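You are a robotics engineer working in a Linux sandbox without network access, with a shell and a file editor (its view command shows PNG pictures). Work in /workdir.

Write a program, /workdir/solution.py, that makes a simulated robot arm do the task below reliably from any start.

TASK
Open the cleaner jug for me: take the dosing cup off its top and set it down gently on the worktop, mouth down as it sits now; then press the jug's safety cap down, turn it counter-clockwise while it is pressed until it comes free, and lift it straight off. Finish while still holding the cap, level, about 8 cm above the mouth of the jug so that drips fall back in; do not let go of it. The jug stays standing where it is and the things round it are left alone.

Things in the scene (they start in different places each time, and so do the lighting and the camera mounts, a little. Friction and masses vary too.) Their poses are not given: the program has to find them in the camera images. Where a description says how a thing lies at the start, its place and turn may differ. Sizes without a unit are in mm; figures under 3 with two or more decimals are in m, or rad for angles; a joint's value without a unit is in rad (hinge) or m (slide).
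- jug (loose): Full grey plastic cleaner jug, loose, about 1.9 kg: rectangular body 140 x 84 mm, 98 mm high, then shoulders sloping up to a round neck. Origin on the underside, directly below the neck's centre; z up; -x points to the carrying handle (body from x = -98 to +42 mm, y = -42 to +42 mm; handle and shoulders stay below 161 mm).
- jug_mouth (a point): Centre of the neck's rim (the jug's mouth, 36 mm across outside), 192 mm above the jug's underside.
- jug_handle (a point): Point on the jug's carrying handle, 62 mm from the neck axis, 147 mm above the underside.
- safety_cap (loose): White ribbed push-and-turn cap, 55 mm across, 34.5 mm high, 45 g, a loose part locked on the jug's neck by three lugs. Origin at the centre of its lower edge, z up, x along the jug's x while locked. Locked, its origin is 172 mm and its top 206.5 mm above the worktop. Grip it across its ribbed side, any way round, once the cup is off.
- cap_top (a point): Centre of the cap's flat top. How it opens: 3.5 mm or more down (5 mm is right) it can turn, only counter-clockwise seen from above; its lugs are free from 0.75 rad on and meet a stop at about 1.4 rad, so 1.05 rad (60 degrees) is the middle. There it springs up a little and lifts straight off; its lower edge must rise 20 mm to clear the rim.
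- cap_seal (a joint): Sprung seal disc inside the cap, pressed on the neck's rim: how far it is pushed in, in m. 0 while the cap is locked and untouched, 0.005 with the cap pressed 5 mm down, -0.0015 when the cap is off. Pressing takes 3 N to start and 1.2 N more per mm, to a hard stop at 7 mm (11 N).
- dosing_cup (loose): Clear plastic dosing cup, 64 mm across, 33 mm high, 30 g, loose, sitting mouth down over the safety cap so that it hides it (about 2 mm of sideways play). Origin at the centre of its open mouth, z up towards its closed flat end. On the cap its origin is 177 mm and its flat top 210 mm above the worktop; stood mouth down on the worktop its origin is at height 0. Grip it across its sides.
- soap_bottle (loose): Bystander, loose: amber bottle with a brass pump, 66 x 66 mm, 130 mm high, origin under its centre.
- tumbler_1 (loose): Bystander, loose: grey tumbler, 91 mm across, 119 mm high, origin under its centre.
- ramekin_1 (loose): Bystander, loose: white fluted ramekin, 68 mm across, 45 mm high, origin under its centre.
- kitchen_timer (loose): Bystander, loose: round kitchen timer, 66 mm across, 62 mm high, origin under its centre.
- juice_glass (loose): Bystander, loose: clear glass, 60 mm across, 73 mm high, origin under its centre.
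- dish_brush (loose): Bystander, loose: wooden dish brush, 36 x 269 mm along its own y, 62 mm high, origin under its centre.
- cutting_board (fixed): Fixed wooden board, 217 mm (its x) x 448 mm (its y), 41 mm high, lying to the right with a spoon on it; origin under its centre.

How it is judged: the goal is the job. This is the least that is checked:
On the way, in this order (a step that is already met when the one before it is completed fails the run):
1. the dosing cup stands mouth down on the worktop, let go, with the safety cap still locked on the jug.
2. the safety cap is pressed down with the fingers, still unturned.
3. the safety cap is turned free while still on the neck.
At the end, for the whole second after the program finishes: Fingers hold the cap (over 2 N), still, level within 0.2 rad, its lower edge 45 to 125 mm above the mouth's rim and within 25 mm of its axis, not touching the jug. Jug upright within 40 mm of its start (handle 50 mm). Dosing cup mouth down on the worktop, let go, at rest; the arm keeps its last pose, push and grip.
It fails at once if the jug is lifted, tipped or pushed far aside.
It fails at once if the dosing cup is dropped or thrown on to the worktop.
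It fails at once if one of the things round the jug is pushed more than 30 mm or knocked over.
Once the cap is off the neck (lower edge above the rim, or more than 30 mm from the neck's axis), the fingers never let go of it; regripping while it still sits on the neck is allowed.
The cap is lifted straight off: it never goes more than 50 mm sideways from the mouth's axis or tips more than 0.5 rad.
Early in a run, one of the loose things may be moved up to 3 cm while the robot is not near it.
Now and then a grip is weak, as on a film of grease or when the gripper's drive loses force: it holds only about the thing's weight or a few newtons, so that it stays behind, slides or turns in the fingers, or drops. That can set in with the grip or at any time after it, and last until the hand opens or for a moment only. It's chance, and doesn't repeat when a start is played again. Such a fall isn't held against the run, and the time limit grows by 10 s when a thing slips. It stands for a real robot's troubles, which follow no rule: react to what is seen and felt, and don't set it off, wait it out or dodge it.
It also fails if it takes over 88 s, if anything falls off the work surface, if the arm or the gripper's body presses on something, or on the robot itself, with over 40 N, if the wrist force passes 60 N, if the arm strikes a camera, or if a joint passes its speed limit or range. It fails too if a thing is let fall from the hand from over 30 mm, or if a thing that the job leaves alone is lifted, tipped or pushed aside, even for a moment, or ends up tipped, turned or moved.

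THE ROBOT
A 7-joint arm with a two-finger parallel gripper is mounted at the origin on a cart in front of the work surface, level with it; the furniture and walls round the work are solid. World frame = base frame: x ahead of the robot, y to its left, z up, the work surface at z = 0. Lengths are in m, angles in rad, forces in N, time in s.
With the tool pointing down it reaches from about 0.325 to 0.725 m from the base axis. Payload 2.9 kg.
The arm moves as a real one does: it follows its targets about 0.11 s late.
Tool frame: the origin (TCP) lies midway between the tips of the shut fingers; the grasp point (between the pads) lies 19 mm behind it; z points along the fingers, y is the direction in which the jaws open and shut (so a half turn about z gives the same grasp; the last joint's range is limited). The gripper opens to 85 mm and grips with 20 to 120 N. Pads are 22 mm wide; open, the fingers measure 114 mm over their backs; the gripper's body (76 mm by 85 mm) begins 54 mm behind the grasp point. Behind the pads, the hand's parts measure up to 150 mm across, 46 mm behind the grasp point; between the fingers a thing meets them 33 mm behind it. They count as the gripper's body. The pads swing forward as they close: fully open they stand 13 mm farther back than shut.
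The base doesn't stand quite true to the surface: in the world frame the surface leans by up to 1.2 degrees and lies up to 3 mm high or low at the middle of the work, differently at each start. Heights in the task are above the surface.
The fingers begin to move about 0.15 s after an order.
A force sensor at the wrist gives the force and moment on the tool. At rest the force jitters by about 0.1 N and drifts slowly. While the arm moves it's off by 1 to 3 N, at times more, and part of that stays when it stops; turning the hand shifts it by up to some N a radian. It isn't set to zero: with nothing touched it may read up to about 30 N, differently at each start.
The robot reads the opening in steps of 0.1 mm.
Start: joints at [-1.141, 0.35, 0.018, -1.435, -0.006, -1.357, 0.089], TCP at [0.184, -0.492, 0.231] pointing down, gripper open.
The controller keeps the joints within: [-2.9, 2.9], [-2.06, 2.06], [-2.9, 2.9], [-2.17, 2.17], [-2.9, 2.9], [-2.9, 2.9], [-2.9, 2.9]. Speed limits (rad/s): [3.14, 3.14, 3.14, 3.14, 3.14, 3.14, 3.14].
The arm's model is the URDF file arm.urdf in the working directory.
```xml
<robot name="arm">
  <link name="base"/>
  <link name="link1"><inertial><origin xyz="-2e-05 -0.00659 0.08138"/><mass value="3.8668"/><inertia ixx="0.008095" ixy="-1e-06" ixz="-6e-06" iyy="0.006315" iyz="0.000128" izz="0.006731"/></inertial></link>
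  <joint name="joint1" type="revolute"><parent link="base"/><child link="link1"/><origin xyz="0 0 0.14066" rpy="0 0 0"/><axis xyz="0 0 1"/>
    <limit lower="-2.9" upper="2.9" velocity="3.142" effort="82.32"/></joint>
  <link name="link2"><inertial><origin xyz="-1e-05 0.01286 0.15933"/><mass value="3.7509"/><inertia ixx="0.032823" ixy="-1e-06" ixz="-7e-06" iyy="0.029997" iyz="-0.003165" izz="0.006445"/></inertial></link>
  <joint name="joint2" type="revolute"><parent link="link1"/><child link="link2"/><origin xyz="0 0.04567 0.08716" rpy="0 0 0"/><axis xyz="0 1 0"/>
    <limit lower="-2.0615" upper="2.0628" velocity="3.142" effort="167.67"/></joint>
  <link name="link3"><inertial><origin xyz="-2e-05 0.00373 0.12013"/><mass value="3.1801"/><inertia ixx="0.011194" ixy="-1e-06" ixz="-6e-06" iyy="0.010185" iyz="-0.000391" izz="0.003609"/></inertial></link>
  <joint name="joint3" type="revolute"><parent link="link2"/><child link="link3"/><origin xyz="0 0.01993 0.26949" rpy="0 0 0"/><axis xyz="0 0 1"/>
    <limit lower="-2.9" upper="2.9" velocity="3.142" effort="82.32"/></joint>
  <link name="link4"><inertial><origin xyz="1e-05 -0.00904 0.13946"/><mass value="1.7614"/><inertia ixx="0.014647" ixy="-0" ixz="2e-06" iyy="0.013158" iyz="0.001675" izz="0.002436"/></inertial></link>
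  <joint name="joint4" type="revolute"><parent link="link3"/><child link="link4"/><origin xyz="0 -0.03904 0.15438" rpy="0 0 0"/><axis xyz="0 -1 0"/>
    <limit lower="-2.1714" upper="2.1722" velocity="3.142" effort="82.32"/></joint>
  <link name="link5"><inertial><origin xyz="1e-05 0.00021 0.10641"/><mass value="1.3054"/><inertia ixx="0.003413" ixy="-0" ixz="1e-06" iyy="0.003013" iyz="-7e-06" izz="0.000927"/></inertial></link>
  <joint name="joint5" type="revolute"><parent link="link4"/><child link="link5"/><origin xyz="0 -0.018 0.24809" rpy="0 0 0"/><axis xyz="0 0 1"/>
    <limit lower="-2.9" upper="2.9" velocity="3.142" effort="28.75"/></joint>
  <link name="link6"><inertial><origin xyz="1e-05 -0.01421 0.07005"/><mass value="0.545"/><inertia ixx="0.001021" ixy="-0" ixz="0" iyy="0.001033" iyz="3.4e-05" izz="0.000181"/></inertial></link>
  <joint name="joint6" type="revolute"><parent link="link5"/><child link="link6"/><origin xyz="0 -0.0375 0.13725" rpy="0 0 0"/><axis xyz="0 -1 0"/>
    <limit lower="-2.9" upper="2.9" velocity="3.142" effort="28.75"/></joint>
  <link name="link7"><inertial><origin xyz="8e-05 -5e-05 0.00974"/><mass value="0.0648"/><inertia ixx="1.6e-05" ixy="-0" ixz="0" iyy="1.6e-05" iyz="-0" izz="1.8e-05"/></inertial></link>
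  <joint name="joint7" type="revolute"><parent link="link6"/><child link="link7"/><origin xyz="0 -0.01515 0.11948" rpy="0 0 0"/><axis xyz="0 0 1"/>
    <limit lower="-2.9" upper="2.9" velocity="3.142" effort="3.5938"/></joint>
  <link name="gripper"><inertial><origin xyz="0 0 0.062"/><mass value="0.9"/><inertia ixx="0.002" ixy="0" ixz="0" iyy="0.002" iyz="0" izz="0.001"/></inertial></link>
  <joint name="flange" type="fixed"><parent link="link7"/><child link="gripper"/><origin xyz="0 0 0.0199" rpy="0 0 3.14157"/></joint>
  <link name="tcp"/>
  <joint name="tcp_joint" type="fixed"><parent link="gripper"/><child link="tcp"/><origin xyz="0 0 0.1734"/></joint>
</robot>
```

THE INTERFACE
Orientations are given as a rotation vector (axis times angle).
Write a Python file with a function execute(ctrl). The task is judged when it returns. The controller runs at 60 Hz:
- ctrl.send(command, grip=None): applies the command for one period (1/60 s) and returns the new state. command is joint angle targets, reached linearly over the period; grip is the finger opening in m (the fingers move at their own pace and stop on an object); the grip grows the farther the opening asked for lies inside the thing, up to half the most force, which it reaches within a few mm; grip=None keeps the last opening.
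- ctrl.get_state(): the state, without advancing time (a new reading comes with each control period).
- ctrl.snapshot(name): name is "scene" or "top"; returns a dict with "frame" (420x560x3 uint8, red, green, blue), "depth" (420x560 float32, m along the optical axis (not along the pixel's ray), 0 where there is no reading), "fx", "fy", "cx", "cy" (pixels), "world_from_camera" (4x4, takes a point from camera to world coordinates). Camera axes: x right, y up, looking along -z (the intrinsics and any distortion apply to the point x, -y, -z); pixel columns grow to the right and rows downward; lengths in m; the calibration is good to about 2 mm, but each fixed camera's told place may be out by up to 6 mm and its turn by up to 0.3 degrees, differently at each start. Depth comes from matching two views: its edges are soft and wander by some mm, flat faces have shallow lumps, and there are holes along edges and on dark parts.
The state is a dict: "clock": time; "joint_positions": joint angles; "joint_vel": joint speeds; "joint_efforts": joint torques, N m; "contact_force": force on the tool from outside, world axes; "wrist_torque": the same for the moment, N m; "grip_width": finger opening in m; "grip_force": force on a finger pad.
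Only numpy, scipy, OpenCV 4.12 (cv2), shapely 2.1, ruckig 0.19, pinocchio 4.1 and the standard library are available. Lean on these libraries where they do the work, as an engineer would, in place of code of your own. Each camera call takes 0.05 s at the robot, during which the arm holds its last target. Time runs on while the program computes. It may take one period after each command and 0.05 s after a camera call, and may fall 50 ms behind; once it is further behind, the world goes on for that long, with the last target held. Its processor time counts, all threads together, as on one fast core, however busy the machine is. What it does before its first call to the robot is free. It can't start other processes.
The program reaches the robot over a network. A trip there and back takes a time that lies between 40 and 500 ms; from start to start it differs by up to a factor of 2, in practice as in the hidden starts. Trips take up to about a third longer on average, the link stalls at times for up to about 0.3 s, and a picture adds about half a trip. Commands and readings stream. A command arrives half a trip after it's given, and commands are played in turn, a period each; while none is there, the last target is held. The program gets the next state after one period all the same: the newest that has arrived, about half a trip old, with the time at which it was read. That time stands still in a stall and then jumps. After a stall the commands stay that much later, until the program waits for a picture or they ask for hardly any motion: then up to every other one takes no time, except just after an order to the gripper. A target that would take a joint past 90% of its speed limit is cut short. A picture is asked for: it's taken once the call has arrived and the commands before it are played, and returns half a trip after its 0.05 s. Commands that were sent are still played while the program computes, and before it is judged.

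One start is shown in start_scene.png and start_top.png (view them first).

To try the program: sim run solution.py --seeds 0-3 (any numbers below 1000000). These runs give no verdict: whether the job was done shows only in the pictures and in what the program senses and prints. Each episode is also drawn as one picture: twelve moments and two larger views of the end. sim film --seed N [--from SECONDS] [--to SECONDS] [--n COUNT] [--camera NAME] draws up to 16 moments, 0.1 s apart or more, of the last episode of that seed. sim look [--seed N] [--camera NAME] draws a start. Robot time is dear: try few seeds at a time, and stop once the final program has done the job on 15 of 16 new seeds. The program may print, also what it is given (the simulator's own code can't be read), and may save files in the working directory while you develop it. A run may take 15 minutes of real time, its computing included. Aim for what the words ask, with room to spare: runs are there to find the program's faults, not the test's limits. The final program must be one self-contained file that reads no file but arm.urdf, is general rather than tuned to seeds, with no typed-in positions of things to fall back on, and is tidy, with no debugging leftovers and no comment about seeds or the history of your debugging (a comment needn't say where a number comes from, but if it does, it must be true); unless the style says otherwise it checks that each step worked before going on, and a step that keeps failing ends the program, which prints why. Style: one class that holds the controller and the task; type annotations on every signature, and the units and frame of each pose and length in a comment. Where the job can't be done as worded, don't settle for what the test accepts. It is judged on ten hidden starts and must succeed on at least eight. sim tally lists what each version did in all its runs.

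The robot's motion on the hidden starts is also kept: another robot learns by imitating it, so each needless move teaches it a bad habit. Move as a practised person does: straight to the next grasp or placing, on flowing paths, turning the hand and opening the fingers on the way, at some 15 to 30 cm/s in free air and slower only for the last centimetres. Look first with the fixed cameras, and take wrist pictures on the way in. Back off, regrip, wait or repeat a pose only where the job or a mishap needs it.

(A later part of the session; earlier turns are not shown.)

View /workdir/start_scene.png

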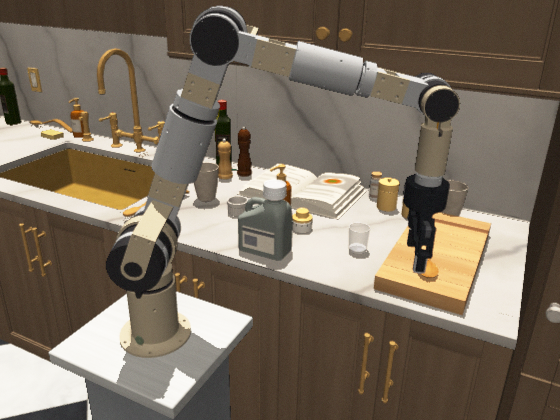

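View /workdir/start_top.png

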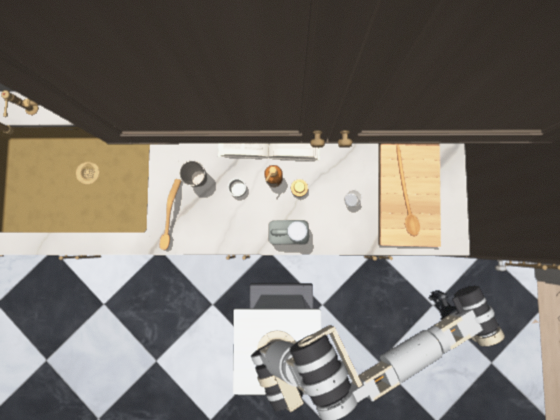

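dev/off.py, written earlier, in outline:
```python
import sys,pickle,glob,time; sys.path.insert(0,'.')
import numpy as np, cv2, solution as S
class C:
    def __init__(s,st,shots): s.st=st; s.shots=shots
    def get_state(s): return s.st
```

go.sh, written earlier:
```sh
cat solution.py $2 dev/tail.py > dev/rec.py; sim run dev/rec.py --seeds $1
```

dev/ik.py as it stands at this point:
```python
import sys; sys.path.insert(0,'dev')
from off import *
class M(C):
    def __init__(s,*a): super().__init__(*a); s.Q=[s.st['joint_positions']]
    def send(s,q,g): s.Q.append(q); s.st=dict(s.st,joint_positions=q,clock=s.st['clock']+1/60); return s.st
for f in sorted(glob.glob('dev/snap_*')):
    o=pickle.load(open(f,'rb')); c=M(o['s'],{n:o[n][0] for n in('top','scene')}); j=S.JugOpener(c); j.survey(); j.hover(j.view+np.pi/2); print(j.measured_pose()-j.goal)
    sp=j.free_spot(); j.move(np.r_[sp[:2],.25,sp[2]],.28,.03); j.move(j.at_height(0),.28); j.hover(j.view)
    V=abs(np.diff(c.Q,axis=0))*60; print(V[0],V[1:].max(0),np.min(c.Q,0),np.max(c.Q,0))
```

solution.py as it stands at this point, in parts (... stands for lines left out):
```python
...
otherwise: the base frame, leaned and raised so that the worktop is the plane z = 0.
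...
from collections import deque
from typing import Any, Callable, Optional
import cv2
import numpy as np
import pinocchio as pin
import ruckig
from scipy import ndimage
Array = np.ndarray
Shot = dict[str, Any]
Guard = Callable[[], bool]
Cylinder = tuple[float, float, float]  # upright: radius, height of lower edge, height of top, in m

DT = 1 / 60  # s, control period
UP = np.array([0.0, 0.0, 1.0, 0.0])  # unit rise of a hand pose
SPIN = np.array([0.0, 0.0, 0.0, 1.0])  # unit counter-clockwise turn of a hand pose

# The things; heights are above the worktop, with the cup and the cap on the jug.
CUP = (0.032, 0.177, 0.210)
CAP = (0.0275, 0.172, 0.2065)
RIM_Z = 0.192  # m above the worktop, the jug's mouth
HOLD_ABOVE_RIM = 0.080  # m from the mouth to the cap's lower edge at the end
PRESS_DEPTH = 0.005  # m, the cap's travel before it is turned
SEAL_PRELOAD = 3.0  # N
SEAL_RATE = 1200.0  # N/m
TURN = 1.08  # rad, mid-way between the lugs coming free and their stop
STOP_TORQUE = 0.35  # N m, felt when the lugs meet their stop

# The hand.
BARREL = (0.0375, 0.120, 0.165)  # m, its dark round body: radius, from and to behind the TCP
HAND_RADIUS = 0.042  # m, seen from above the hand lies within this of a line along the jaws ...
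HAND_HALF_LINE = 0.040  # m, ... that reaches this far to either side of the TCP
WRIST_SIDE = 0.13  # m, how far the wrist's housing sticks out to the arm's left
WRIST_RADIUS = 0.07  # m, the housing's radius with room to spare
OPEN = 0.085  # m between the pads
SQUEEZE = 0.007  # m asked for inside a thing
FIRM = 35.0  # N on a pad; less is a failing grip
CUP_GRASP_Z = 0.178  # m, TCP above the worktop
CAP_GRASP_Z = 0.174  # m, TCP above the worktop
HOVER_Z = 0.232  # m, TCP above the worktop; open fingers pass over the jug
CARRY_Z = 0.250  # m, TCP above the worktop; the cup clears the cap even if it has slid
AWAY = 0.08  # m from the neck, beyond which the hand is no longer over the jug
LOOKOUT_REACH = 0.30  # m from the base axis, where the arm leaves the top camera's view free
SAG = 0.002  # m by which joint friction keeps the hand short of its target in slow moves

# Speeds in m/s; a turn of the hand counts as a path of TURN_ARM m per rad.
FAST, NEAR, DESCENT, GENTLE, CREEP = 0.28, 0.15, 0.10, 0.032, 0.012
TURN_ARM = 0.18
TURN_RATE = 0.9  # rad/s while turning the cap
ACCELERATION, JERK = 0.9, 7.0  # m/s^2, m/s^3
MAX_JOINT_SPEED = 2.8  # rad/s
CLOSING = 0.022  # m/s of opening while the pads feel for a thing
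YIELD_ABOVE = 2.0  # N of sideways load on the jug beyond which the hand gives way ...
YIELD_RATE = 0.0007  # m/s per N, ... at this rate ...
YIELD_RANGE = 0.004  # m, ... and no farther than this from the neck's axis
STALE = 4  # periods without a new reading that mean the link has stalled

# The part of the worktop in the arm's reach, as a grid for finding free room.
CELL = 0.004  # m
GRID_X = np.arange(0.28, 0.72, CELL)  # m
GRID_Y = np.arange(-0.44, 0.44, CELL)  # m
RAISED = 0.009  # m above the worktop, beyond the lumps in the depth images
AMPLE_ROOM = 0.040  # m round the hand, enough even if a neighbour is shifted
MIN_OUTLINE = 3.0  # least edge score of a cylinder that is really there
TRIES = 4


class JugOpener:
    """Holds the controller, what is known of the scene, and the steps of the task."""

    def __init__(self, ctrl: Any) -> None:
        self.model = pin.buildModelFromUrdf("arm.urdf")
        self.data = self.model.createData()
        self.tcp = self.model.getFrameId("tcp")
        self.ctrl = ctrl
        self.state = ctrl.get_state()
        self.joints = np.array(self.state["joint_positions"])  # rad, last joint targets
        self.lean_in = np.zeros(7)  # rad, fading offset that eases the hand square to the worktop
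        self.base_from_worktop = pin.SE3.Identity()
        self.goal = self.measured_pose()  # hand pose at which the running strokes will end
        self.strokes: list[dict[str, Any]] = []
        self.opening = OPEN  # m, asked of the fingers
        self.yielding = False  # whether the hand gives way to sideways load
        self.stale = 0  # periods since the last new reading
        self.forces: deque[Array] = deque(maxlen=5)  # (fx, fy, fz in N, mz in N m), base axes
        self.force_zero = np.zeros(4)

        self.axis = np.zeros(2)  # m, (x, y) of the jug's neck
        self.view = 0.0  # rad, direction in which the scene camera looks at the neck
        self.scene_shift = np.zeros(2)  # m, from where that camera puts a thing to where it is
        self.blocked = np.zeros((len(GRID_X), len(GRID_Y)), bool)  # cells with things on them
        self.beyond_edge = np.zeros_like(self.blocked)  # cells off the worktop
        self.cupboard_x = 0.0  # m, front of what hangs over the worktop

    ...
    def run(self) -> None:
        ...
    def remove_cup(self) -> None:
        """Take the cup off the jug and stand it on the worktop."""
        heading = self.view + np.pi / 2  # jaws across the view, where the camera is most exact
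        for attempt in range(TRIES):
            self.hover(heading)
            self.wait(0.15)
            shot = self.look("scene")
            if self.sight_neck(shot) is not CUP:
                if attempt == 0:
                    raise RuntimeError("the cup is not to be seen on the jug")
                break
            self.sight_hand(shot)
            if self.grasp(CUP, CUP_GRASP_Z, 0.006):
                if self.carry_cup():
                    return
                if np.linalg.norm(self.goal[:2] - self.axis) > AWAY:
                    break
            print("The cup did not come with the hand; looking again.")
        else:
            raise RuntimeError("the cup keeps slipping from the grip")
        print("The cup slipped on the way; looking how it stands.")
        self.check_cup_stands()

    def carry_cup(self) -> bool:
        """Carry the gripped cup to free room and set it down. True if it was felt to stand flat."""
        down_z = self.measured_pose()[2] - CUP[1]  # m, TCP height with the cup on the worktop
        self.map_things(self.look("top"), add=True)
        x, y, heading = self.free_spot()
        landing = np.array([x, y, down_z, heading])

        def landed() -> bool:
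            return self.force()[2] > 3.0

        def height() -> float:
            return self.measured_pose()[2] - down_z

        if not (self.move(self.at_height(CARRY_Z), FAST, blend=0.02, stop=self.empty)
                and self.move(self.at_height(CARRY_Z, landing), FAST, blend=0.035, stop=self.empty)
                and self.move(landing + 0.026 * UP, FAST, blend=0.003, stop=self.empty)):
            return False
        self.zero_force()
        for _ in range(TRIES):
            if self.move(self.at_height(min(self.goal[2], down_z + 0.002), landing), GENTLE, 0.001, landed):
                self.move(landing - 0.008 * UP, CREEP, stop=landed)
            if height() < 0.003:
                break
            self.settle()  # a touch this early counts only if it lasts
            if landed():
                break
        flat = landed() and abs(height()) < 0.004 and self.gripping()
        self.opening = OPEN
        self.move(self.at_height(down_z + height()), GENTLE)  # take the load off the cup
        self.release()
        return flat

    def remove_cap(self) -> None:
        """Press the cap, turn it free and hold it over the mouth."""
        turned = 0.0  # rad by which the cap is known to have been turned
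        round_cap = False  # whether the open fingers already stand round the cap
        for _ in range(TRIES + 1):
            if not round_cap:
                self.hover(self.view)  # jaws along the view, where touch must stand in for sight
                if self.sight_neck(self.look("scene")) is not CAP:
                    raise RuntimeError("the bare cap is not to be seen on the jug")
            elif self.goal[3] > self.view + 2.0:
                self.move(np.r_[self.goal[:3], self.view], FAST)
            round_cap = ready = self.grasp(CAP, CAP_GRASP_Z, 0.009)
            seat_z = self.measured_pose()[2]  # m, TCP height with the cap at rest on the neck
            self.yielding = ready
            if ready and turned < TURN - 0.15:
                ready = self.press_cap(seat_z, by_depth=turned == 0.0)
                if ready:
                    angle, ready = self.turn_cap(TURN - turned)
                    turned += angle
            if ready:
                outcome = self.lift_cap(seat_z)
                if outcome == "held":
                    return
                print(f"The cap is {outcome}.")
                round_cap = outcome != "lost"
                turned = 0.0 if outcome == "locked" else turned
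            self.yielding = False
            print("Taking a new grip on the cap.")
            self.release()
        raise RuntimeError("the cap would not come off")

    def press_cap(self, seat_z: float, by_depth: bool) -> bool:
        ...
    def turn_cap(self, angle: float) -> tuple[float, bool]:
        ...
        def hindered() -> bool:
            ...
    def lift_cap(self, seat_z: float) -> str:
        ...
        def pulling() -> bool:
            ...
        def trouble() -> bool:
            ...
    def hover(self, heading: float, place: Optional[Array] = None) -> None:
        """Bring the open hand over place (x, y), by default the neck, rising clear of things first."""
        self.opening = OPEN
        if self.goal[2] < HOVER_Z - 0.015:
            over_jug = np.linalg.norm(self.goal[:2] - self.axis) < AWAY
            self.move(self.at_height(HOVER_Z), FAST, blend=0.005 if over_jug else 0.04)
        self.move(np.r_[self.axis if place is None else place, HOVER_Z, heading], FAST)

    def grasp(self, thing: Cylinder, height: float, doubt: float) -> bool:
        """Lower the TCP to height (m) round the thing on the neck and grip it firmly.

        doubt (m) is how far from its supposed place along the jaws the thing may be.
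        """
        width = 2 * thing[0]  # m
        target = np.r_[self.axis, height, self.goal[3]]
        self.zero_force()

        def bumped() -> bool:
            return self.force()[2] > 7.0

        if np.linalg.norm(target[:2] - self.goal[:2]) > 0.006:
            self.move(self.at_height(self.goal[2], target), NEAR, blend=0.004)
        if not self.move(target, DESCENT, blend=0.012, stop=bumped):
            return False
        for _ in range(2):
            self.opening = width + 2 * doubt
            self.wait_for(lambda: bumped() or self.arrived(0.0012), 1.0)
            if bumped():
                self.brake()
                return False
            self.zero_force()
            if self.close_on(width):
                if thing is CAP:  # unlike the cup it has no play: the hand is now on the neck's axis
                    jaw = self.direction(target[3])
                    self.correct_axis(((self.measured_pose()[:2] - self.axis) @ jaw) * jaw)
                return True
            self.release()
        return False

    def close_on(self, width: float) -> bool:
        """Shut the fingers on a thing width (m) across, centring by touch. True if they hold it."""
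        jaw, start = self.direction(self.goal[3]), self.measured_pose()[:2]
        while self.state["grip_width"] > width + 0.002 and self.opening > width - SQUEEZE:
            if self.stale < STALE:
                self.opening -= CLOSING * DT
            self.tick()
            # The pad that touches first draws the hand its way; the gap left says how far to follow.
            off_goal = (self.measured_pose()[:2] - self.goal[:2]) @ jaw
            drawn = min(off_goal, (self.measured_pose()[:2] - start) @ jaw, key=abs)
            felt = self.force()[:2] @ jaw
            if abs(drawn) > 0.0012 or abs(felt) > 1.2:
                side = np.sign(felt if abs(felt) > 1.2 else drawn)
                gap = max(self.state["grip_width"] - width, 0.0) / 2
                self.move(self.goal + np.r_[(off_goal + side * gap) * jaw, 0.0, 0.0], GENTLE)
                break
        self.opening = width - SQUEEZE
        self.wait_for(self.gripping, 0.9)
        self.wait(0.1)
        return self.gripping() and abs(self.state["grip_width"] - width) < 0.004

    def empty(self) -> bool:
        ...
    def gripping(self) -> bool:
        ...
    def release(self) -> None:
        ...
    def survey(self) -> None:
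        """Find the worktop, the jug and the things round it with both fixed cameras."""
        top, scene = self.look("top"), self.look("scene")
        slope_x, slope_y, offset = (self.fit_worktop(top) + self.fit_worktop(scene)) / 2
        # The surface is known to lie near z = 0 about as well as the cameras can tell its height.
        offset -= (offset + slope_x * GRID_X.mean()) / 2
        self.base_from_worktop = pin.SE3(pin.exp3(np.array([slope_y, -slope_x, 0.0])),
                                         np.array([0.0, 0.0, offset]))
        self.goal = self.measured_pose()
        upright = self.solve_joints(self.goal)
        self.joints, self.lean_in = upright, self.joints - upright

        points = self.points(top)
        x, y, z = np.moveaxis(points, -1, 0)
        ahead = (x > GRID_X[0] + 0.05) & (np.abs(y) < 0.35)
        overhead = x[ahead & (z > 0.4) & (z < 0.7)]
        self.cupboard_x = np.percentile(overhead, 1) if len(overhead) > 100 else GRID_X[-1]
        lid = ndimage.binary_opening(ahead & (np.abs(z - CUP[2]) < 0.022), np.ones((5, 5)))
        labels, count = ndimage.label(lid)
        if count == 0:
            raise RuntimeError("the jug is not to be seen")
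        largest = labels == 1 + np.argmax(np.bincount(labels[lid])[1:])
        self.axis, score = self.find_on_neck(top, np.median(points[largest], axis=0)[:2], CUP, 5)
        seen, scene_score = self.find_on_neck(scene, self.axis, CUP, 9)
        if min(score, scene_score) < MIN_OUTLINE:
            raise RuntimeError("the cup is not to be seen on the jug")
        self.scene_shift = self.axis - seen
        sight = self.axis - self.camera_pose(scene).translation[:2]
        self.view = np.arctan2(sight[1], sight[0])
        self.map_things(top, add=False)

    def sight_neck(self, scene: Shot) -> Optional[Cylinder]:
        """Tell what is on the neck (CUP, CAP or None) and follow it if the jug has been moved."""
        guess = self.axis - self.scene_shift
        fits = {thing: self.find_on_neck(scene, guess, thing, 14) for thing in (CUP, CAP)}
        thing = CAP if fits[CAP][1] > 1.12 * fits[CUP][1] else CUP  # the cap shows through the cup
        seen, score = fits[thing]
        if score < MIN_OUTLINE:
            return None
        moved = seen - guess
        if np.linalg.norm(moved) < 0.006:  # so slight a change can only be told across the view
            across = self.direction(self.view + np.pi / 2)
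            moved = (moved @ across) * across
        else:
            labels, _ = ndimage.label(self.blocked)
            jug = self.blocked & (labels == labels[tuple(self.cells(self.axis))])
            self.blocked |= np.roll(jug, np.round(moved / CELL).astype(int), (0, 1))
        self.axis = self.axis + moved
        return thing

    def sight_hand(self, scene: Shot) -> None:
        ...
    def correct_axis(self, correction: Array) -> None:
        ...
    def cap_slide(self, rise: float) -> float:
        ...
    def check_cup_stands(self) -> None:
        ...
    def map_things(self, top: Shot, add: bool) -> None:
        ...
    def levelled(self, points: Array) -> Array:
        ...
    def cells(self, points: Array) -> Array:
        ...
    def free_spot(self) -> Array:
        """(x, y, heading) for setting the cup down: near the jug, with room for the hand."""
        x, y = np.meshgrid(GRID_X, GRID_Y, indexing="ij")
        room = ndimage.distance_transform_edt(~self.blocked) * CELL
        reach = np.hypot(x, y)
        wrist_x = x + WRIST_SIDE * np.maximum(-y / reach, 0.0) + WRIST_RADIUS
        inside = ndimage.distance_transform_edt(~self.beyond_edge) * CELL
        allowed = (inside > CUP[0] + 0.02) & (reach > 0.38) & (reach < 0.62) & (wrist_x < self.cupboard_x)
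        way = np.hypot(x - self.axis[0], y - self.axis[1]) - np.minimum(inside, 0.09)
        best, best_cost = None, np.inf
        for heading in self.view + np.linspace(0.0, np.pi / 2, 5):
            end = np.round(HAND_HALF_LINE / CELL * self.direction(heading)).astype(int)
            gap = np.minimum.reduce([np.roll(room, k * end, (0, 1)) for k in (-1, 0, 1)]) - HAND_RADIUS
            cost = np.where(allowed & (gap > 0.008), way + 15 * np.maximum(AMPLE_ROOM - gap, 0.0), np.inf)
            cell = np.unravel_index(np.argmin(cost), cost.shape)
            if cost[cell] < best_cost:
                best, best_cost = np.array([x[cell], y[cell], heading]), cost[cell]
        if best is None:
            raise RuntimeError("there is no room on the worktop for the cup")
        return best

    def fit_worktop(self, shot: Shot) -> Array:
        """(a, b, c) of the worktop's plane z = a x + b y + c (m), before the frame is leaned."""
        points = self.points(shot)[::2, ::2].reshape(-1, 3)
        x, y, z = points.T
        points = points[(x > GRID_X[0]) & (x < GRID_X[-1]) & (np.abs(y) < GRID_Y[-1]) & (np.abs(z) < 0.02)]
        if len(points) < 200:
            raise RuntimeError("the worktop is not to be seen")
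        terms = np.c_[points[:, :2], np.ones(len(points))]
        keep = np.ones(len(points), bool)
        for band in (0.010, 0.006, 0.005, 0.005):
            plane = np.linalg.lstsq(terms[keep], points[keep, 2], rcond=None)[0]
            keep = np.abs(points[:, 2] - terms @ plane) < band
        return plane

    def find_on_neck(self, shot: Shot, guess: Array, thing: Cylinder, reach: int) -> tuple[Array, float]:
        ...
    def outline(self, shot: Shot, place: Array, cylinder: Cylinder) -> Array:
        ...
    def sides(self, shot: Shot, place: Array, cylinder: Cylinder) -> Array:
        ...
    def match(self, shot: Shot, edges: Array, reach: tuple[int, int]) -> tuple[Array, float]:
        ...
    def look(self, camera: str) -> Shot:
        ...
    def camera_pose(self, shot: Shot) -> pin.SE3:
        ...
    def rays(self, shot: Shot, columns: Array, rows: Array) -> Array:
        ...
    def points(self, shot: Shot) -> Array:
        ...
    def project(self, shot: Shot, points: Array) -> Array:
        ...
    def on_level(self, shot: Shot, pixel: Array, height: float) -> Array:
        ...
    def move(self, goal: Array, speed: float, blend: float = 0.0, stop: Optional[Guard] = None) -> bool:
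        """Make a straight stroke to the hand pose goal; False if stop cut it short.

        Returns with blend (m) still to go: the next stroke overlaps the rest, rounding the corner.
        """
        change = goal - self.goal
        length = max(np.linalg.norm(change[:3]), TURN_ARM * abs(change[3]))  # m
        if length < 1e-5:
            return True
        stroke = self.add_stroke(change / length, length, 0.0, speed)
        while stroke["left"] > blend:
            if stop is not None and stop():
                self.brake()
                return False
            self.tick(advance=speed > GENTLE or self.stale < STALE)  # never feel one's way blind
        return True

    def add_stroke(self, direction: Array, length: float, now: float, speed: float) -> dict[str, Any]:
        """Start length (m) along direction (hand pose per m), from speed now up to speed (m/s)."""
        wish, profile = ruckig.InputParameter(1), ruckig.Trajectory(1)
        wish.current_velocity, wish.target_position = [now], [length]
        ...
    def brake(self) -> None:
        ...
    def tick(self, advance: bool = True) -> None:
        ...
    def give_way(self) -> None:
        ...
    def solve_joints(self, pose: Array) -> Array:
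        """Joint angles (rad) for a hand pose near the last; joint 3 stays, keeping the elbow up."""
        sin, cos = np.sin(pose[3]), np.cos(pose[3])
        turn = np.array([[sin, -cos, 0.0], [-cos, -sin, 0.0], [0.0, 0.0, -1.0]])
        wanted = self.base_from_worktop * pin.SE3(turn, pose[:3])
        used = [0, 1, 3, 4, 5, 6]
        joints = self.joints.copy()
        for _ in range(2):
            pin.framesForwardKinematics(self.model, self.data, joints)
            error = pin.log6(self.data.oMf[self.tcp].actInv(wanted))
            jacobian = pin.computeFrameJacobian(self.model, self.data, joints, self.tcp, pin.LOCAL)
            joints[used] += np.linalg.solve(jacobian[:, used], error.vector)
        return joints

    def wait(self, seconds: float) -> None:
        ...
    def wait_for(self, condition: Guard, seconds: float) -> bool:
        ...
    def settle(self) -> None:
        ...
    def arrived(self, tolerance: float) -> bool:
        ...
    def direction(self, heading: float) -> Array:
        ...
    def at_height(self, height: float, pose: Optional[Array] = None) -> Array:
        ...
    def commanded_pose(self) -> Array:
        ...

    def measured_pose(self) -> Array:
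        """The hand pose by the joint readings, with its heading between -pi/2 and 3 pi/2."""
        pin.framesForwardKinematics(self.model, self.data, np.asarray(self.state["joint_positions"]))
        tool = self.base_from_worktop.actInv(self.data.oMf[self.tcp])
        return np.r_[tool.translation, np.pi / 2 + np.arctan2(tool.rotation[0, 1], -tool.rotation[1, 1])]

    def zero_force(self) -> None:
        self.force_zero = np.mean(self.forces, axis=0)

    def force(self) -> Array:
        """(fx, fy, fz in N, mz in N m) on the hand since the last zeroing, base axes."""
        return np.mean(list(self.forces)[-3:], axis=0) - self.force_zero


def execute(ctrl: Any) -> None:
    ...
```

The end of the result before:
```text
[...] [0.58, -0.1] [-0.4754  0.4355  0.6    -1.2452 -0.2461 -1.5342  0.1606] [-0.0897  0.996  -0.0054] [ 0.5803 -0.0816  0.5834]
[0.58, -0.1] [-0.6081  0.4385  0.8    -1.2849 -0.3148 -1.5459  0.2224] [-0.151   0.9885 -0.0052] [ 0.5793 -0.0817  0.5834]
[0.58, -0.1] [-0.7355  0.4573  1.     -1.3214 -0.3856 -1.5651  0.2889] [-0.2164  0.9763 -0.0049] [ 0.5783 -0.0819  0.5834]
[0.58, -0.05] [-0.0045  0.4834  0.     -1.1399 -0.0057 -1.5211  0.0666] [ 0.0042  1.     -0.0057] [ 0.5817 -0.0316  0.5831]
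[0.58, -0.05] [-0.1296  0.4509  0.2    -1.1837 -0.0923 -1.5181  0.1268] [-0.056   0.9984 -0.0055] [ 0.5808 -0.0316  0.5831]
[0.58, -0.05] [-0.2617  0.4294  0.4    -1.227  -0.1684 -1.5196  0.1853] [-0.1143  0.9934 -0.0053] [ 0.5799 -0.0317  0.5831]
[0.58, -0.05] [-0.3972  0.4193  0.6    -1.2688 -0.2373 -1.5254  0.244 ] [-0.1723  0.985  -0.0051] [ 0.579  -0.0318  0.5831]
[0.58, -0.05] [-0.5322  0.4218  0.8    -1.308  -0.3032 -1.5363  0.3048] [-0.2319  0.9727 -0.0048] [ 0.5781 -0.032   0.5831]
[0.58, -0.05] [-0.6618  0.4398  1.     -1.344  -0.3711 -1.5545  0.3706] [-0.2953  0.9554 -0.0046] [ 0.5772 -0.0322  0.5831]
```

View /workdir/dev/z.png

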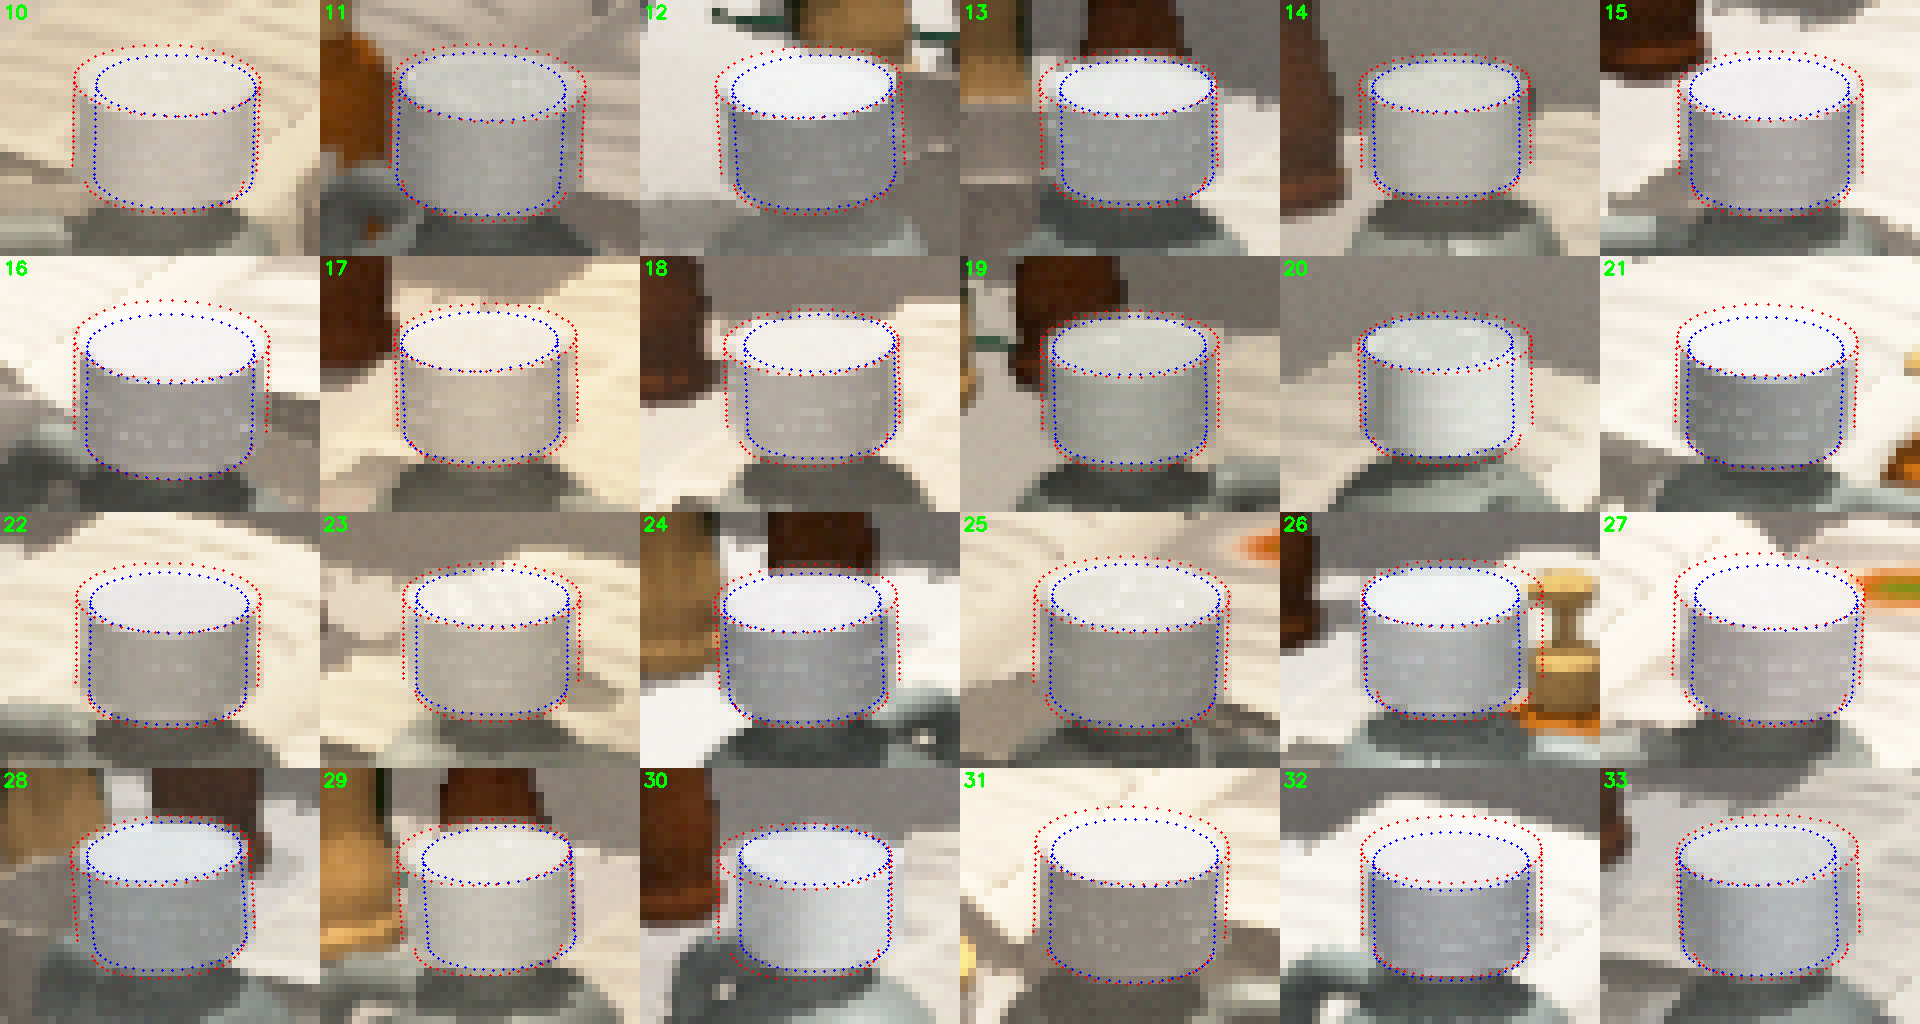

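```bash
cd /workdir; cat > dev/sv3.py <<'E'
import sys; sys.path.insert(0,'dev')
from off import *
on=[];off_=[]
for line in open('dev/seeds.txt'):
    sd,k=line.split(); o=pickle.load(open('dev/snap_%s.pkl'%k,'rb'))
    j=S.JugOpener(C(o['s'],{n:o[n][0] for n in('top','scene')})); j.survey(); on.append((j,o['scene'][0],o['top'][0]))
for f in glob.glob('dev/log_*'):
    L,P=pickle.load(open(f,'rb')); sc=[p for p in P if p[1]=='scene' and p[0] in('','sight_neck')]
    if len(sc)<2: continue
    j=S.JugOpener(C(P[0][3],{'top':P[0][2],'scene':P[1][2]})); j.survey(); on.append((j,sc[0][2],P[0][2])); off_.append((j,sc[1][2],None))
C0=S.CUP
for r in (.029,.030,.0305,.031,.032):
    S.CUP=(r,)+C0[1:]
    f=lambda j,s,t:j.find_on_neck(s,j.axis-j.scene_shift,t,6)[1]
    a=np.array([[f(j,s,S.CUP),f(j,s,S.CAP),j.find_on_neck(t,j.axis,S.CUP,3)[1]] for j,s,t in on]); b=np.array([[f(j,s,S.CUP),f(j,s,S.CAP)] for j,s,t in off_])
    print(r,a.mean(0),a.min(0),'on',np.sort(a[:,1]/a[:,0])[-4:],'off',np.sort(b[:,1]/b[:,0]),b[:,1].min())
E
python3 dev/sv3.py
```

```text
0.029 [5.3919 5.0607 7.4403] [4.321  3.7289 6.6352] on [1.0067 1.0167 1.0264 1.0764] off [1.0843 1.1954 1.2463 1.2581 1.2617 1.3345] 4.804857973096665
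0.03 [5.562  5.0607 7.7808] [4.5646 3.7289 6.5368] on [0.9799 1.0105 1.0147 1.0927] off [1.1324 1.3763 1.379  1.3951 1.4465 1.5487] 4.804857973096665
0.0305 [5.5635 5.0607 7.8055] [4.5186 3.7289 6.4946] on [0.9938 1.0209 1.0301 1.1038] off [1.1782 1.3944 1.4687 1.5194 1.576  1.6957] 4.804857973096665
0.031 [5.5167 5.0607 7.7259] [4.4225 3.7289 6.3586] on [1.037  1.0394 1.0526 1.1278] off [1.2232 1.3896 1.5023 1.6371 1.6723 1.7073] 4.804857973096665
0.032 [5.2879 5.0607 7.3031] [4.1171 3.7289 6.0739] on [1.0707 1.1386 1.143  1.2114] off [1.3254 1.3851 1.5479 1.6288 1.6428 1.715 ] 4.804857973096665
```

```bash
cd /workdir; python3 - <<'E'
s=open('solution.py').read()
def rep(a,b,n=1):
    global s
    assert s.count(a)>=1,a
    s=s.replace(a,b)
rep('''CUP = (0.032, 0.177, 0.210)
CAP = (0.0275, 0.172, 0.2065)
''','''CUP = (0.031, 0.177, 0.210)  # as it looks: it narrows a little towards its closed end
CAP = (0.0275, 0.172, 0.2065)
CUP_WIDTH, CAP_WIDTH = 0.064, 0.055  # m between the pads
''')
rep('''            if self.sight_neck(shot) is not CUP:
''','''            if not self.sight_neck(shot, CUP):
''')
rep('''            if self.grasp(CUP, CUP_GRASP_Z, 0.006):
                if self.carry_cup():
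                    return
                if np.linalg.norm(self.goal[:2] - self.axis) > AWAY:
                    break
''','''            outcome = self.grasp(CUP_WIDTH, CUP_GRASP_Z, CUP_DOUBT)
            if outcome == "held" and self.carry_cup():
                return
            if outcome == "empty" or np.linalg.norm(self.goal[:2] - self.axis) > AWAY:
                break
''')
rep("CREEP, stop=landed)","TOUCH, stop=landed)")
rep("FAST, NEAR, DESCENT, GENTLE, CREEP = 0.28, 0.15, 0.10, 0.032, 0.012","FAST, NEAR, DESCENT, GENTLE, CREEP, TOUCH = 0.28, 0.15, 0.10, 0.032, 0.012, 0.008")
rep("flat = landed() and abs(height()) < 0.004 and self.gripping()","flat = landed() and abs(height()) < 0.004")
rep('''                if self.sight_neck(self.look("scene")) is not CAP:
                    raise RuntimeError("the bare cap is not to be seen on the jug")
''','''                if not self.sight_neck(self.look("scene"), CAP):
                    raise RuntimeError("the cap is not to be seen on the jug")
''')
rep('''            round_cap = ready = self.grasp(CAP, CAP_GRASP_Z, 0.009)
            seat_z = self.measured_pose()[2]  # m, TCP height with the cap at rest on the neck
            self.yielding = ready
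''','''            outcome = self.grasp(CAP_WIDTH, CAP_GRASP_Z, CAP_DOUBT)
            if outcome == "empty":
                raise RuntimeError("the cap is not on the jug")
            round_cap = ready = self.yielding = outcome == "held"
            seat = self.measured_pose()
            seat_z = seat[2]  # m, TCP height with the cap at rest on the neck
            if ready:  # the jaws have centred the hand on the neck
                jaw = self.direction(seat[3])
                self.correct_axis(((seat[:2] - self.axis) @ jaw) * jaw)
''')
rep('''    def grasp(self, thing: Cylinder, height: float, doubt: float) -> bool:
        """Lower the TCP to height (m) round the thing on the neck and grip it firmly.

        doubt (m) is how far from its supposed place along the jaws the thing may be.
        """
        width = 2 * thing[0]  # m
''','''    def grasp(self, width: float, height: float, doubt: float) -> str:
        """Lower the TCP to height (m) and grip a thing width (m) across: "held", "empty" or "failed".

        doubt (m) is how far from the neck's supposed place, along the jaws, the thing may be.
        """
''')
rep('''        if not self.move(target, DESCENT, blend=0.012, stop=bumped):
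            return False''','''        if not self.move(target, DESCENT, blend=0.012, stop=bumped):
            return "failed"''')
rep('''                self.brake()
                return False
            self.zero_force()
            if self.close_on(width):
                if thing is CAP:  # unlike the cup it has no play: the hand is now on the neck's axis
                    jaw = self.direction(target[3])
                    self.correct_axis(((self.measured_pose()[:2] - self.axis) @ jaw) * jaw)
                return True
            self.release()
        return False
''','''                self.brake()
                break
            self.zero_force(at_rest=True)
            if self.close_on(width):
                return "held"
            if self.empty():
                return "empty"
            self.release()
        return "failed"
''')
rep('''0.0, 0.0], GENTLE)
                break''','''0.0, 0.0], GENTLE)
                self.settle()
                self.wait_for(lambda: self.arrived(0.0012), 0.4)
                break''')
rep('''    def sight_neck(self, scene: Shot) -> Optional[Cylinder]:
        """Tell what is on the neck (CUP, CAP or None) and follow it if the jug has been moved."""
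        guess = self.axis - self.scene_shift
        fits = {thing: self.find_on_neck(scene, guess, thing, 14) for thing in (CUP, CAP)}
        thing = CAP if fits[CAP][1] > 1.12 * fits[CUP][1] else CUP  # the cap shows through the cup
        seen, score = fits[thing]
        if score < MIN_OUTLINE:
            return None
''','''    def sight_neck(self, scene: Shot, thing: Cylinder) -> bool:
        """Find the cup or cap on the neck anew, as the jug may have been moved. True if it is seen."""
        guess = self.axis - self.scene_shift
        seen, score = self.find_on_neck(scene, guess, thing, 14)
        if score < MIN_OUTLINE:
            return False
''')
rep('''        self.axis = self.axis + moved
        return thing''','''        self.axis = self.axis + moved
        return True''')
rep("MIN_OUTLINE = 3.0","MIN_OUTLINE = 3.3")
rep("HOVER_Z = 0.232","CUP_DOUBT, CAP_DOUBT = 0.006, 0.010  # m, room kept at each pad until the fingers feel their way\nHOVER_Z = 0.232")
rep('''    def zero_force(self) -> None:
        self.force_zero = np.mean(self.forces, axis=0)
''','''    def zero_force(self, at_rest: bool = False) -> None:
        """Zero the untouched sensor. Two zeroings at rest tell how turning the hand shifts it."""
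        self.force_zero, self.zero_heading = np.mean(self.forces, axis=0), self.measured_pose()[3]
        if at_rest:
            if self.first_zero is None:
                self.first_zero = (self.force_zero, self.zero_heading)
            reading, heading = self.first_zero
            if abs(self.zero_heading - heading) > 1.4:
                self.shift_per_turn = (self.force_zero - reading) / (self.zero_heading - heading)
''')
rep('''        return np.mean(list(self.forces)[-3:], axis=0) - self.force_zero
''','''        turned = self.measured_pose()[3] - self.zero_heading
        return np.mean(list(self.forces)[-3:], axis=0) - self.force_zero - turned * self.shift_per_turn
''')
rep('''        self.force_zero = np.zeros(4)
''','''        self.force_zero = np.zeros(4)  # that reading with nothing touched ...
        self.zero_heading = 0.0  # rad, ... with the hand at this heading
        self.first_zero: Optional[tuple[Array, float]] = None  # the first such pair taken at rest
        self.shift_per_turn = np.zeros(4)  # change of the zero per rad of heading
''')
# elbow
rep('''        self.lean_in = np.zeros(7)''','''        self.elbow = self.joints[2]  # rad, angle wanted of joint 3, which swings the elbow
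        self.lean_in = np.zeros(7)''')
rep('''        self.map_things(top, add=False)
''','''        self.map_things(top, add=False)
        if self.wrist_front(*self.axis) > self.cupboard_x:  # swing the wrist's housing clear
            self.elbow = np.clip(-ELBOW_GAIN * np.arctan2(self.axis[1], self.axis[0]), self.elbow, ELBOW_MAX)
''')
rep('''        wrist_x = x + WRIST_SIDE * np.maximum(-y / reach, 0.0) + WRIST_RADIUS
''','')
rep('''        allowed = (inside > CUP[0] + 0.02) & (reach > 0.38) & (reach < 0.62) & (wrist_x < self.cupboard_x)
''','''        allowed = ((inside > CUP_WIDTH / 2 + 0.02) & (reach > SPOT_REACH[0]) & (reach < SPOT_REACH[1])
                   & (self.wrist_front(x, y) < self.cupboard_x))
''')
rep('''    def fit_worktop(self''','''    def wrist_front(self, x: Array, y: Array) -> Array:
        """The x (m) up to which the wrist needs room with the hand at (x, y) and the elbow unswung."""
        return x + WRIST_SIDE * np.maximum(-y / np.hypot(x, y), 0.0) + WRIST_RADIUS

    def fit_worktop(self''')
rep("WRIST_SIDE = 0.13 ","WRIST_SIDE = 0.12 ")
rep("with room to spare\n","with room to spare\nELBOW_GAIN, ELBOW_MAX = 2.6, 0.7  # rad of joint 3 per rad the jug stands to the right; its limit\nELBOW_RATE = 0.5  # rad/s\n")
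rep("LOOKOUT_REACH = 0.30","SPOT_REACH = (0.41, 0.62)  # m from the base axis, where the cup may be set down\nLOOKOUT_REACH = 0.32")
rep('''near the last; joint 3 stays, keeping the elbow up."""''','''near the last, with joint 3 eased towards its angle."""''')
rep('''        joints = self.joints.copy()
        for _ in range(2):''','''        joints = self.joints.copy()
        joints[2] += DT * np.clip(3.0 * (self.elbow - joints[2]), -ELBOW_RATE, ELBOW_RATE)
        for _ in range(2):''')
open('solution.py','w').write(s)
E
cat > dev/ik.py <<'E'
import sys; sys.path.insert(0,'dev')
from off import *
class M(C):
    def __init__(s,*a): super().__init__(*a); s.Q=[s.st['joint_positions']]
    def send(s,q,g): s.Q.append(q); s.st=dict(s.st,joint_positions=q,clock=s.st['clock']+1/60); return s.st
for el in (0,.7):
  A=[];VV=[]
  for f in sorted(glob.glob('dev/snap_*')):
    o=pickle.load(open(f,'rb')); c=M(o['s'],{n:o[n][0] for n in('top','scene')}); j=S.JugOpener(c); j.survey()
    if el: j.elbow=el
    elif j.elbow>.03: print('swing',j.axis,j.elbow)
    j.hover(j.view+np.pi/2)
    sp=j.free_spot(); j.move(np.r_[sp[:2],.25,sp[2]],.28,.03); j.move(j.at_height(-.007),.28); j.hover(j.view,S.LOOKOUT_REACH*j.axis/np.linalg.norm(j.axis)); j.hover(j.view); j.move(j.goal+[0,0,-.06,3.1],.16)
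    VV.append(abs(np.diff(c.Q,axis=0)).max(0)*60); A+=c.Q
  print(np.max(VV,0),np.min(A,0),np.max(A,0),sep='\n')
E
python3 dev/ik.py
```

```text
swing [ 0.5708 -0.0487] 0.2214564921547071
[0.8092 0.6606 0.5    0.8892 0.2391 0.7374 2.0638]
[-1.1996 -0.1906  0.0221 -2.0475 -0.1798 -1.4101 -2.2075]
[ 0.5267  0.6214  0.2215 -1.2735  0.0278 -0.6566  1.5774]
[0.8978 0.7945 0.5    0.8248 0.6985 0.7236 2.0971]
[-1.2365 -0.3137  0.0221 -2.1556 -0.5358 -1.4139 -2.099 ]
[-0.0042  0.591   0.7    -1.4153  0.2246 -0.6806  1.9925]
```

```bash
cd /workdir; cat > dev/brief.sh <<'E'
sh dev/go.sh "$@" | grep -v -e 'printed' -e 'drawn' -e free_spot | cut -c1-230
E
sh dev/brief.sh 14; sh dev/brief.sh 20; sh dev/brief.sh 22-23;  sh dev/brief.sh 16
```

```text
seed 14: ran (20.38 s, 0.07 s of it while the program computed)
  peaks (forces smoothed over 0.04 s; joint_speed as a share of its limit): {'wrist_N': 12.41, 'joint_speed': 0.41}
     0.00- 0.34 survey  axis [576.2  44.3] shift [-6.6 -3.6]
     3.55- 3.55 sight_neck True axis [576.2  44.3] shift [-6.6 -3.6]
     3.55- 3.55 sight_hand  axis [579.6  38. ] shift [-3.2 -9.9]
     3.55- 5.65 grasp held pose [579.7  37.8 178.2   2.1] F [-0.48  0.23  3.03  0.  ] w 62.7 gf 65 axis [579.6  38. ] shift [-3.2 -9.9]
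     5.65- 9.94 carry_cup True pose [ 496.4 -124.1    2.5    0.5] F [-0.3   0.25  0.47  0.01] w 74.2 gf 0
    12.13-12.13 sight_neck True axis [579.6  38. ] shift [-3.2 -9.9]
    12.13-14.67 grasp held pose [579.2  37.8 173.2   0.5] F [ 0.82 -1.35  6.16  0.  ] w 53.3 gf 62 axis [579.6  38. ] shift [-3.2 -9.9]
    14.67-15.30 press_cap True pose [579.4  37.8 168.7   0.5] F [-2.68 -1.68 11.68 -0.01] w 53.3 gf 62
    15.30-16.82 turn_cap (1.08, True) pose [579.5  38.3 168.3   1.5] F [-2.64  0.58 11.2  -0.1 ] w 53.3 gf 63
    18.85-19.04 cap_slide 0.001925513619120021 
    16.82-19.04 lift_cap held pose [579.1  37.1 272.8   1.6] F [ 0.14 -0.04  0.35 -0.03] w 53.3 gf 63
    Done: the cup stands on the worktop and the cap is held over the mouth.
    log 367116 end 18.85
      close_on lat 4.6 z 0.0..6.2;  carry_cup lat 2.7 z -2.1..13.0;  release lat 2.8 z -0.5..12.9;  press_cap lat 3.2 z 6.1..11.7;  turn_cap lat 3.2 z 10.8..11.9;  lift_cap lat 2.8 z -1.6..11.4;
1 run
seed 20: ran (22.08 s, 0.07 s of it while the program computed)
  peaks (forces smoothed over 0.04 s; joint_speed as a share of its limit): {'wrist_N': 29.1, 'joint_speed': 0.54}
     0.00- 0.28 survey  axis [570.8 -48.7] shift [-7.8 -2.8]
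     3.18- 3.18 sight_neck True axis [570.8 -48.7] shift [-7.8 -2.8]
     3.18- 3.18 sight_hand  axis [569.7 -46.3] shift [-8.9 -0.4]
     3.18- 5.00 grasp held pose [569.7 -46.2 178.2   2. ] F [-0.33 -0.1   3.68  0.01] w 62.6 gf 64 axis [569.7 -46.3] shift [-8.9 -0.4]
     5.00- 8.82 carry_cup False pose [445.3   0.8   4.7   1.2] F [-0.32 -1.27  0.98  0.01] w 73.7 gf 0
    The cup slipped on the way; looking how it stands.
     8.82-11.13 check_cup_stands  
    12.64-12.64 sight_neck True axis [569.5 -46. ] shift [-8.9 -0.4]
    12.64-15.76 grasp held pose [573.7 -44.3 174.4   0.4] F [ 0.19 -0.24  3.12 -0.01] w 53.3 gf 62 axis [569.5 -46. ] shift [-8.9 -0.4]
    15.76-16.79 press_cap True pose [574.8 -44.4 169.3   0.4] F [-2.05  0.3   9.08 -0.01] w 53.3 gf 63
    16.79-18.31 turn_cap (1.08, True) pose [576.1 -41.6 169.4   1.5] F [-0.35  0.05  9.18  0.01] w 53.3 gf 63
    20.59-20.75 cap_slide 0.0 
    18.31-20.75 lift_cap held pose [572.9 -44.7 274.6   1.5] F [-0.66 -0.15 -0.21  0.06] w 53.2 gf 63
    Done: the cup stands on the worktop and the cap is held over the mouth.
    log 433142 end 20.5917
      close_on lat 3.2 z -0.1..3.8;  carry_cup lat 7.1 z -1.4..29.4;  release lat 2.1 z -0.1..4.8;  press_cap lat 2.2 z 3.1..9.1;  turn_cap lat 2.2 z 8.4..9.7;  lift_cap lat 3.8 z -2.1..9.3;
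1 run
seed 22: ran (22.18 s, 0.06 s of it while the program computed)
  peaks (forces smoothed over 0.04 s; joint_speed as a share of its limit): {'wrist_N': 15.03, 'joint_speed': 0.41}
     0.00- 0.38 survey  axis [494.3 -63.5] shift [17.9  5.9]
     3.15- 3.15 sight_neck True axis [494.1 -63.2] shift [17.9  5.9]
     3.15- 3.15 sight_hand  axis [494.3 -63.6] shift [18.   5.5]
     3.15- 5.97 grasp held pose [496.1 -67.7 178.1   2. ] F [-3.85  4.07  3.04  0.06] w 62.8 gf 65 axis [494.3 -63.6] shift [18.   5.5]
     5.97-10.43 carry_cup True pose [ 476.2 -220.1    1.3    0.4] F [-0.81 -0.07 -0.24  0.01] w 73.2 gf 0
    12.58-12.58 sight_neck True axis [495.6 -66.4] shift [18.   5.5]
    12.58-15.48 grasp held pose [486.1 -70.9 175.3   0.5] F [ 3.46  3.12  3.17 -0.  ] w 53.3 gf 62 axis [495.6 -66.4] shift [18.   5.5]
    15.48-16.62 press_cap True pose [490.7 -70.9 170.2   0.4] F [ 4.97  4.63 11.61  0.01] w 53.3 gf 63
    16.62-18.12 turn_cap (1.08, True) pose [490.9 -69.4 169.1   1.5] F [ 4.1   6.67 11.02 -0.2 ] w 53.3 gf 63
    20.62-20.83 cap_slide 0.005748895089533432 
    18.12-20.83 lift_cap held pose [485.9 -71.3 275.5   1.5] F [-0.1  -0.46 -0.22 -0.06] w 53.2 gf 63
    Done: the cup stands on the worktop and the cap is held over the mouth.
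    log 503924 end 20.6167
      close_on lat 7.3 z -2.9..6.7;  carry_cup lat 5.7 z -2.6..13.1;  release lat 3.7 z -0.9..13.1;  press_cap lat 7.0 z 3.2..11.6;  turn_cap lat 8.3 z 10.9..13.2;  lift_cap lat 7.9 z -2.3..10.9;
seed 23: ran (24.09 s, 0.07 s of it while the program computed)
  peaks (forces smoothed over 0.04 s; joint_speed as a share of its limit): {'wrist_N': 17.96, 'joint_speed': 0.61}
     0.00- 0.40 survey  axis [522.2 -26.2] shift [-4.3 -4.3]
     3.35- 3.35 sight_neck True axis [522.  -25.9] shift [-4.3 -4.3]
     3.35- 3.35 sight_hand  axis [521.6 -25.2] shift [-4.7 -3.6]
     3.35- 5.25 grasp held pose [521.6 -25.3 178.2   2.1] F [-0.66  0.04  3.68 -0.  ] w 62.9 gf 65 axis [521.6 -25.2] shift [-4.7 -3.6]
     5.25- 9.25 carry_cup True pose [ 428.6 -168.     2.3    2.1] F [-0.62 -0.2   1.35  0.  ] w 74.3 gf 0
    11.84-11.84 sight_neck True axis [522.1 -26.2] shift [-4.7 -3.6]
    11.84-14.19 grasp held pose [522.5 -26.1 174.3   0.5] F [ 0.67  0.85  3.4  -0.01] w 53.3 gf 62 axis [522.1 -26.2] shift [-4.7 -3.6]
    14.19-14.79 press_cap False pose [522.3 -26.1 167.3   0.5] F [ 0.12  0.49  3.17 -0.1 ] w 54.2 gf 30
    Taking a new grip on the cap.
    15.22-17.43 grasp held pose [522.5 -26.2 174.4   0.5] F [-1.24  0.13  2.73 -0.04] w 53.3 gf 62 axis [522.5 -26. ] shift [-4.3 -3.4]
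    17.43-18.54 press_cap True pose [523.2 -26.3 169.    0.5] F [-4.24  0.33  9.53 -0.01] w 53.3 gf 63
    18.54-20.06 turn_cap (1.08, True) pose [524.5 -23.2 168.6   1.5] F [-0.16  1.23  9.51  0.09] w 53.3 gf 63
    22.49-22.73 cap_slide 0.0014892376946527611 
    20.06-22.73 lift_cap held pose [521.8 -26.4 274.7   1.6] F [-0.05  0.21 -0.19  0.13] w 53.3 gf 63
    Done: the cup stands on the worktop and the cap is held over the mouth.
    log 518985 end 22.4917
      close_on lat 1.3 z -0.1..3.7;  carry_cup lat 4.8 z -0.8..18.7;  release lat 4.8 z 0.1..18.7;  press_cap lat 4.5 z 1.9..9.5;  turn_cap lat 4.2 z 9.4..10.7;  lift_cap lat 4.2 z -2.7..10.5;
2 run
seed 16: ran (21.16 s, 0.11 s of it while the program computed)
  peaks (forces smoothed over 0.04 s; joint_speed as a share of its limit): {'wrist_N': 12.12, 'joint_speed': 0.38}
     0.00- 0.30 survey  axis [ 412.3 -159. ] shift [-10.   -6.5]
     2.61- 2.61 sight_neck True axis [ 412.2 -158.7] shift [-10.   -6.5]
     2.61- 2.61 sight_hand  axis [ 411.7 -157.7] shift [-10.5  -5.5]
     2.61- 4.42 grasp held pose [ 411.6 -157.7  178.2    2. ] F [0.22 0.36 3.25 0.02] w 62.9 gf 65 axis [ 411.7 -157.7] shift [-10.5  -5.5]
     4.42- 8.53 carry_cup True pose [499.6  27.5   1.3   2. ] F [-0.85  0.51  0.31  0.  ] w 74.3 gf 0
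    11.05-11.05 sight_neck True axis [ 411.8 -158. ] shift [-10.5  -5.5]
    11.05-14.79 grasp held pose [ 415.6 -157.6  174.5    0.4] F [0.38 0.5  2.08 0.  ] w 53.4 gf 62 axis [ 411.8 -158. ] shift [-10.5  -5.5]
    14.79-15.84 press_cap True pose [ 415.8 -157.6  168.9    0.4] F [-2.36  1.2   9.21 -0.  ] w 53.5 gf 63
    15.84-17.36 turn_cap (1.08, True) pose [ 418.3 -156.2  168.9    1.5] F [ 1.23  0.45  9.87 -0.02] w 53.5 gf 63
    19.66-19.82 cap_slide 0.0017232141012366931 
    17.36-19.82 lift_cap held pose [ 414.3 -156.8  274.6    1.5] F [ 0.24 -0.03 -0.34  0.02] w 53.4 gf 63
    Done: the cup stands on the worktop and the cap is held over the mouth.
    log 588530 end 19.6583
      close_on lat 2.1 z -1.3..3.4;  carry_cup lat 2.4 z -1.9..12.9;  release lat 1.7 z -0.4..9.7;  press_cap lat 2.7 z 2.1..9.2;  turn_cap lat 2.6 z 9.1..9.9;  lift_cap lat 5.4 z -2.5..9.9;
1 run
```

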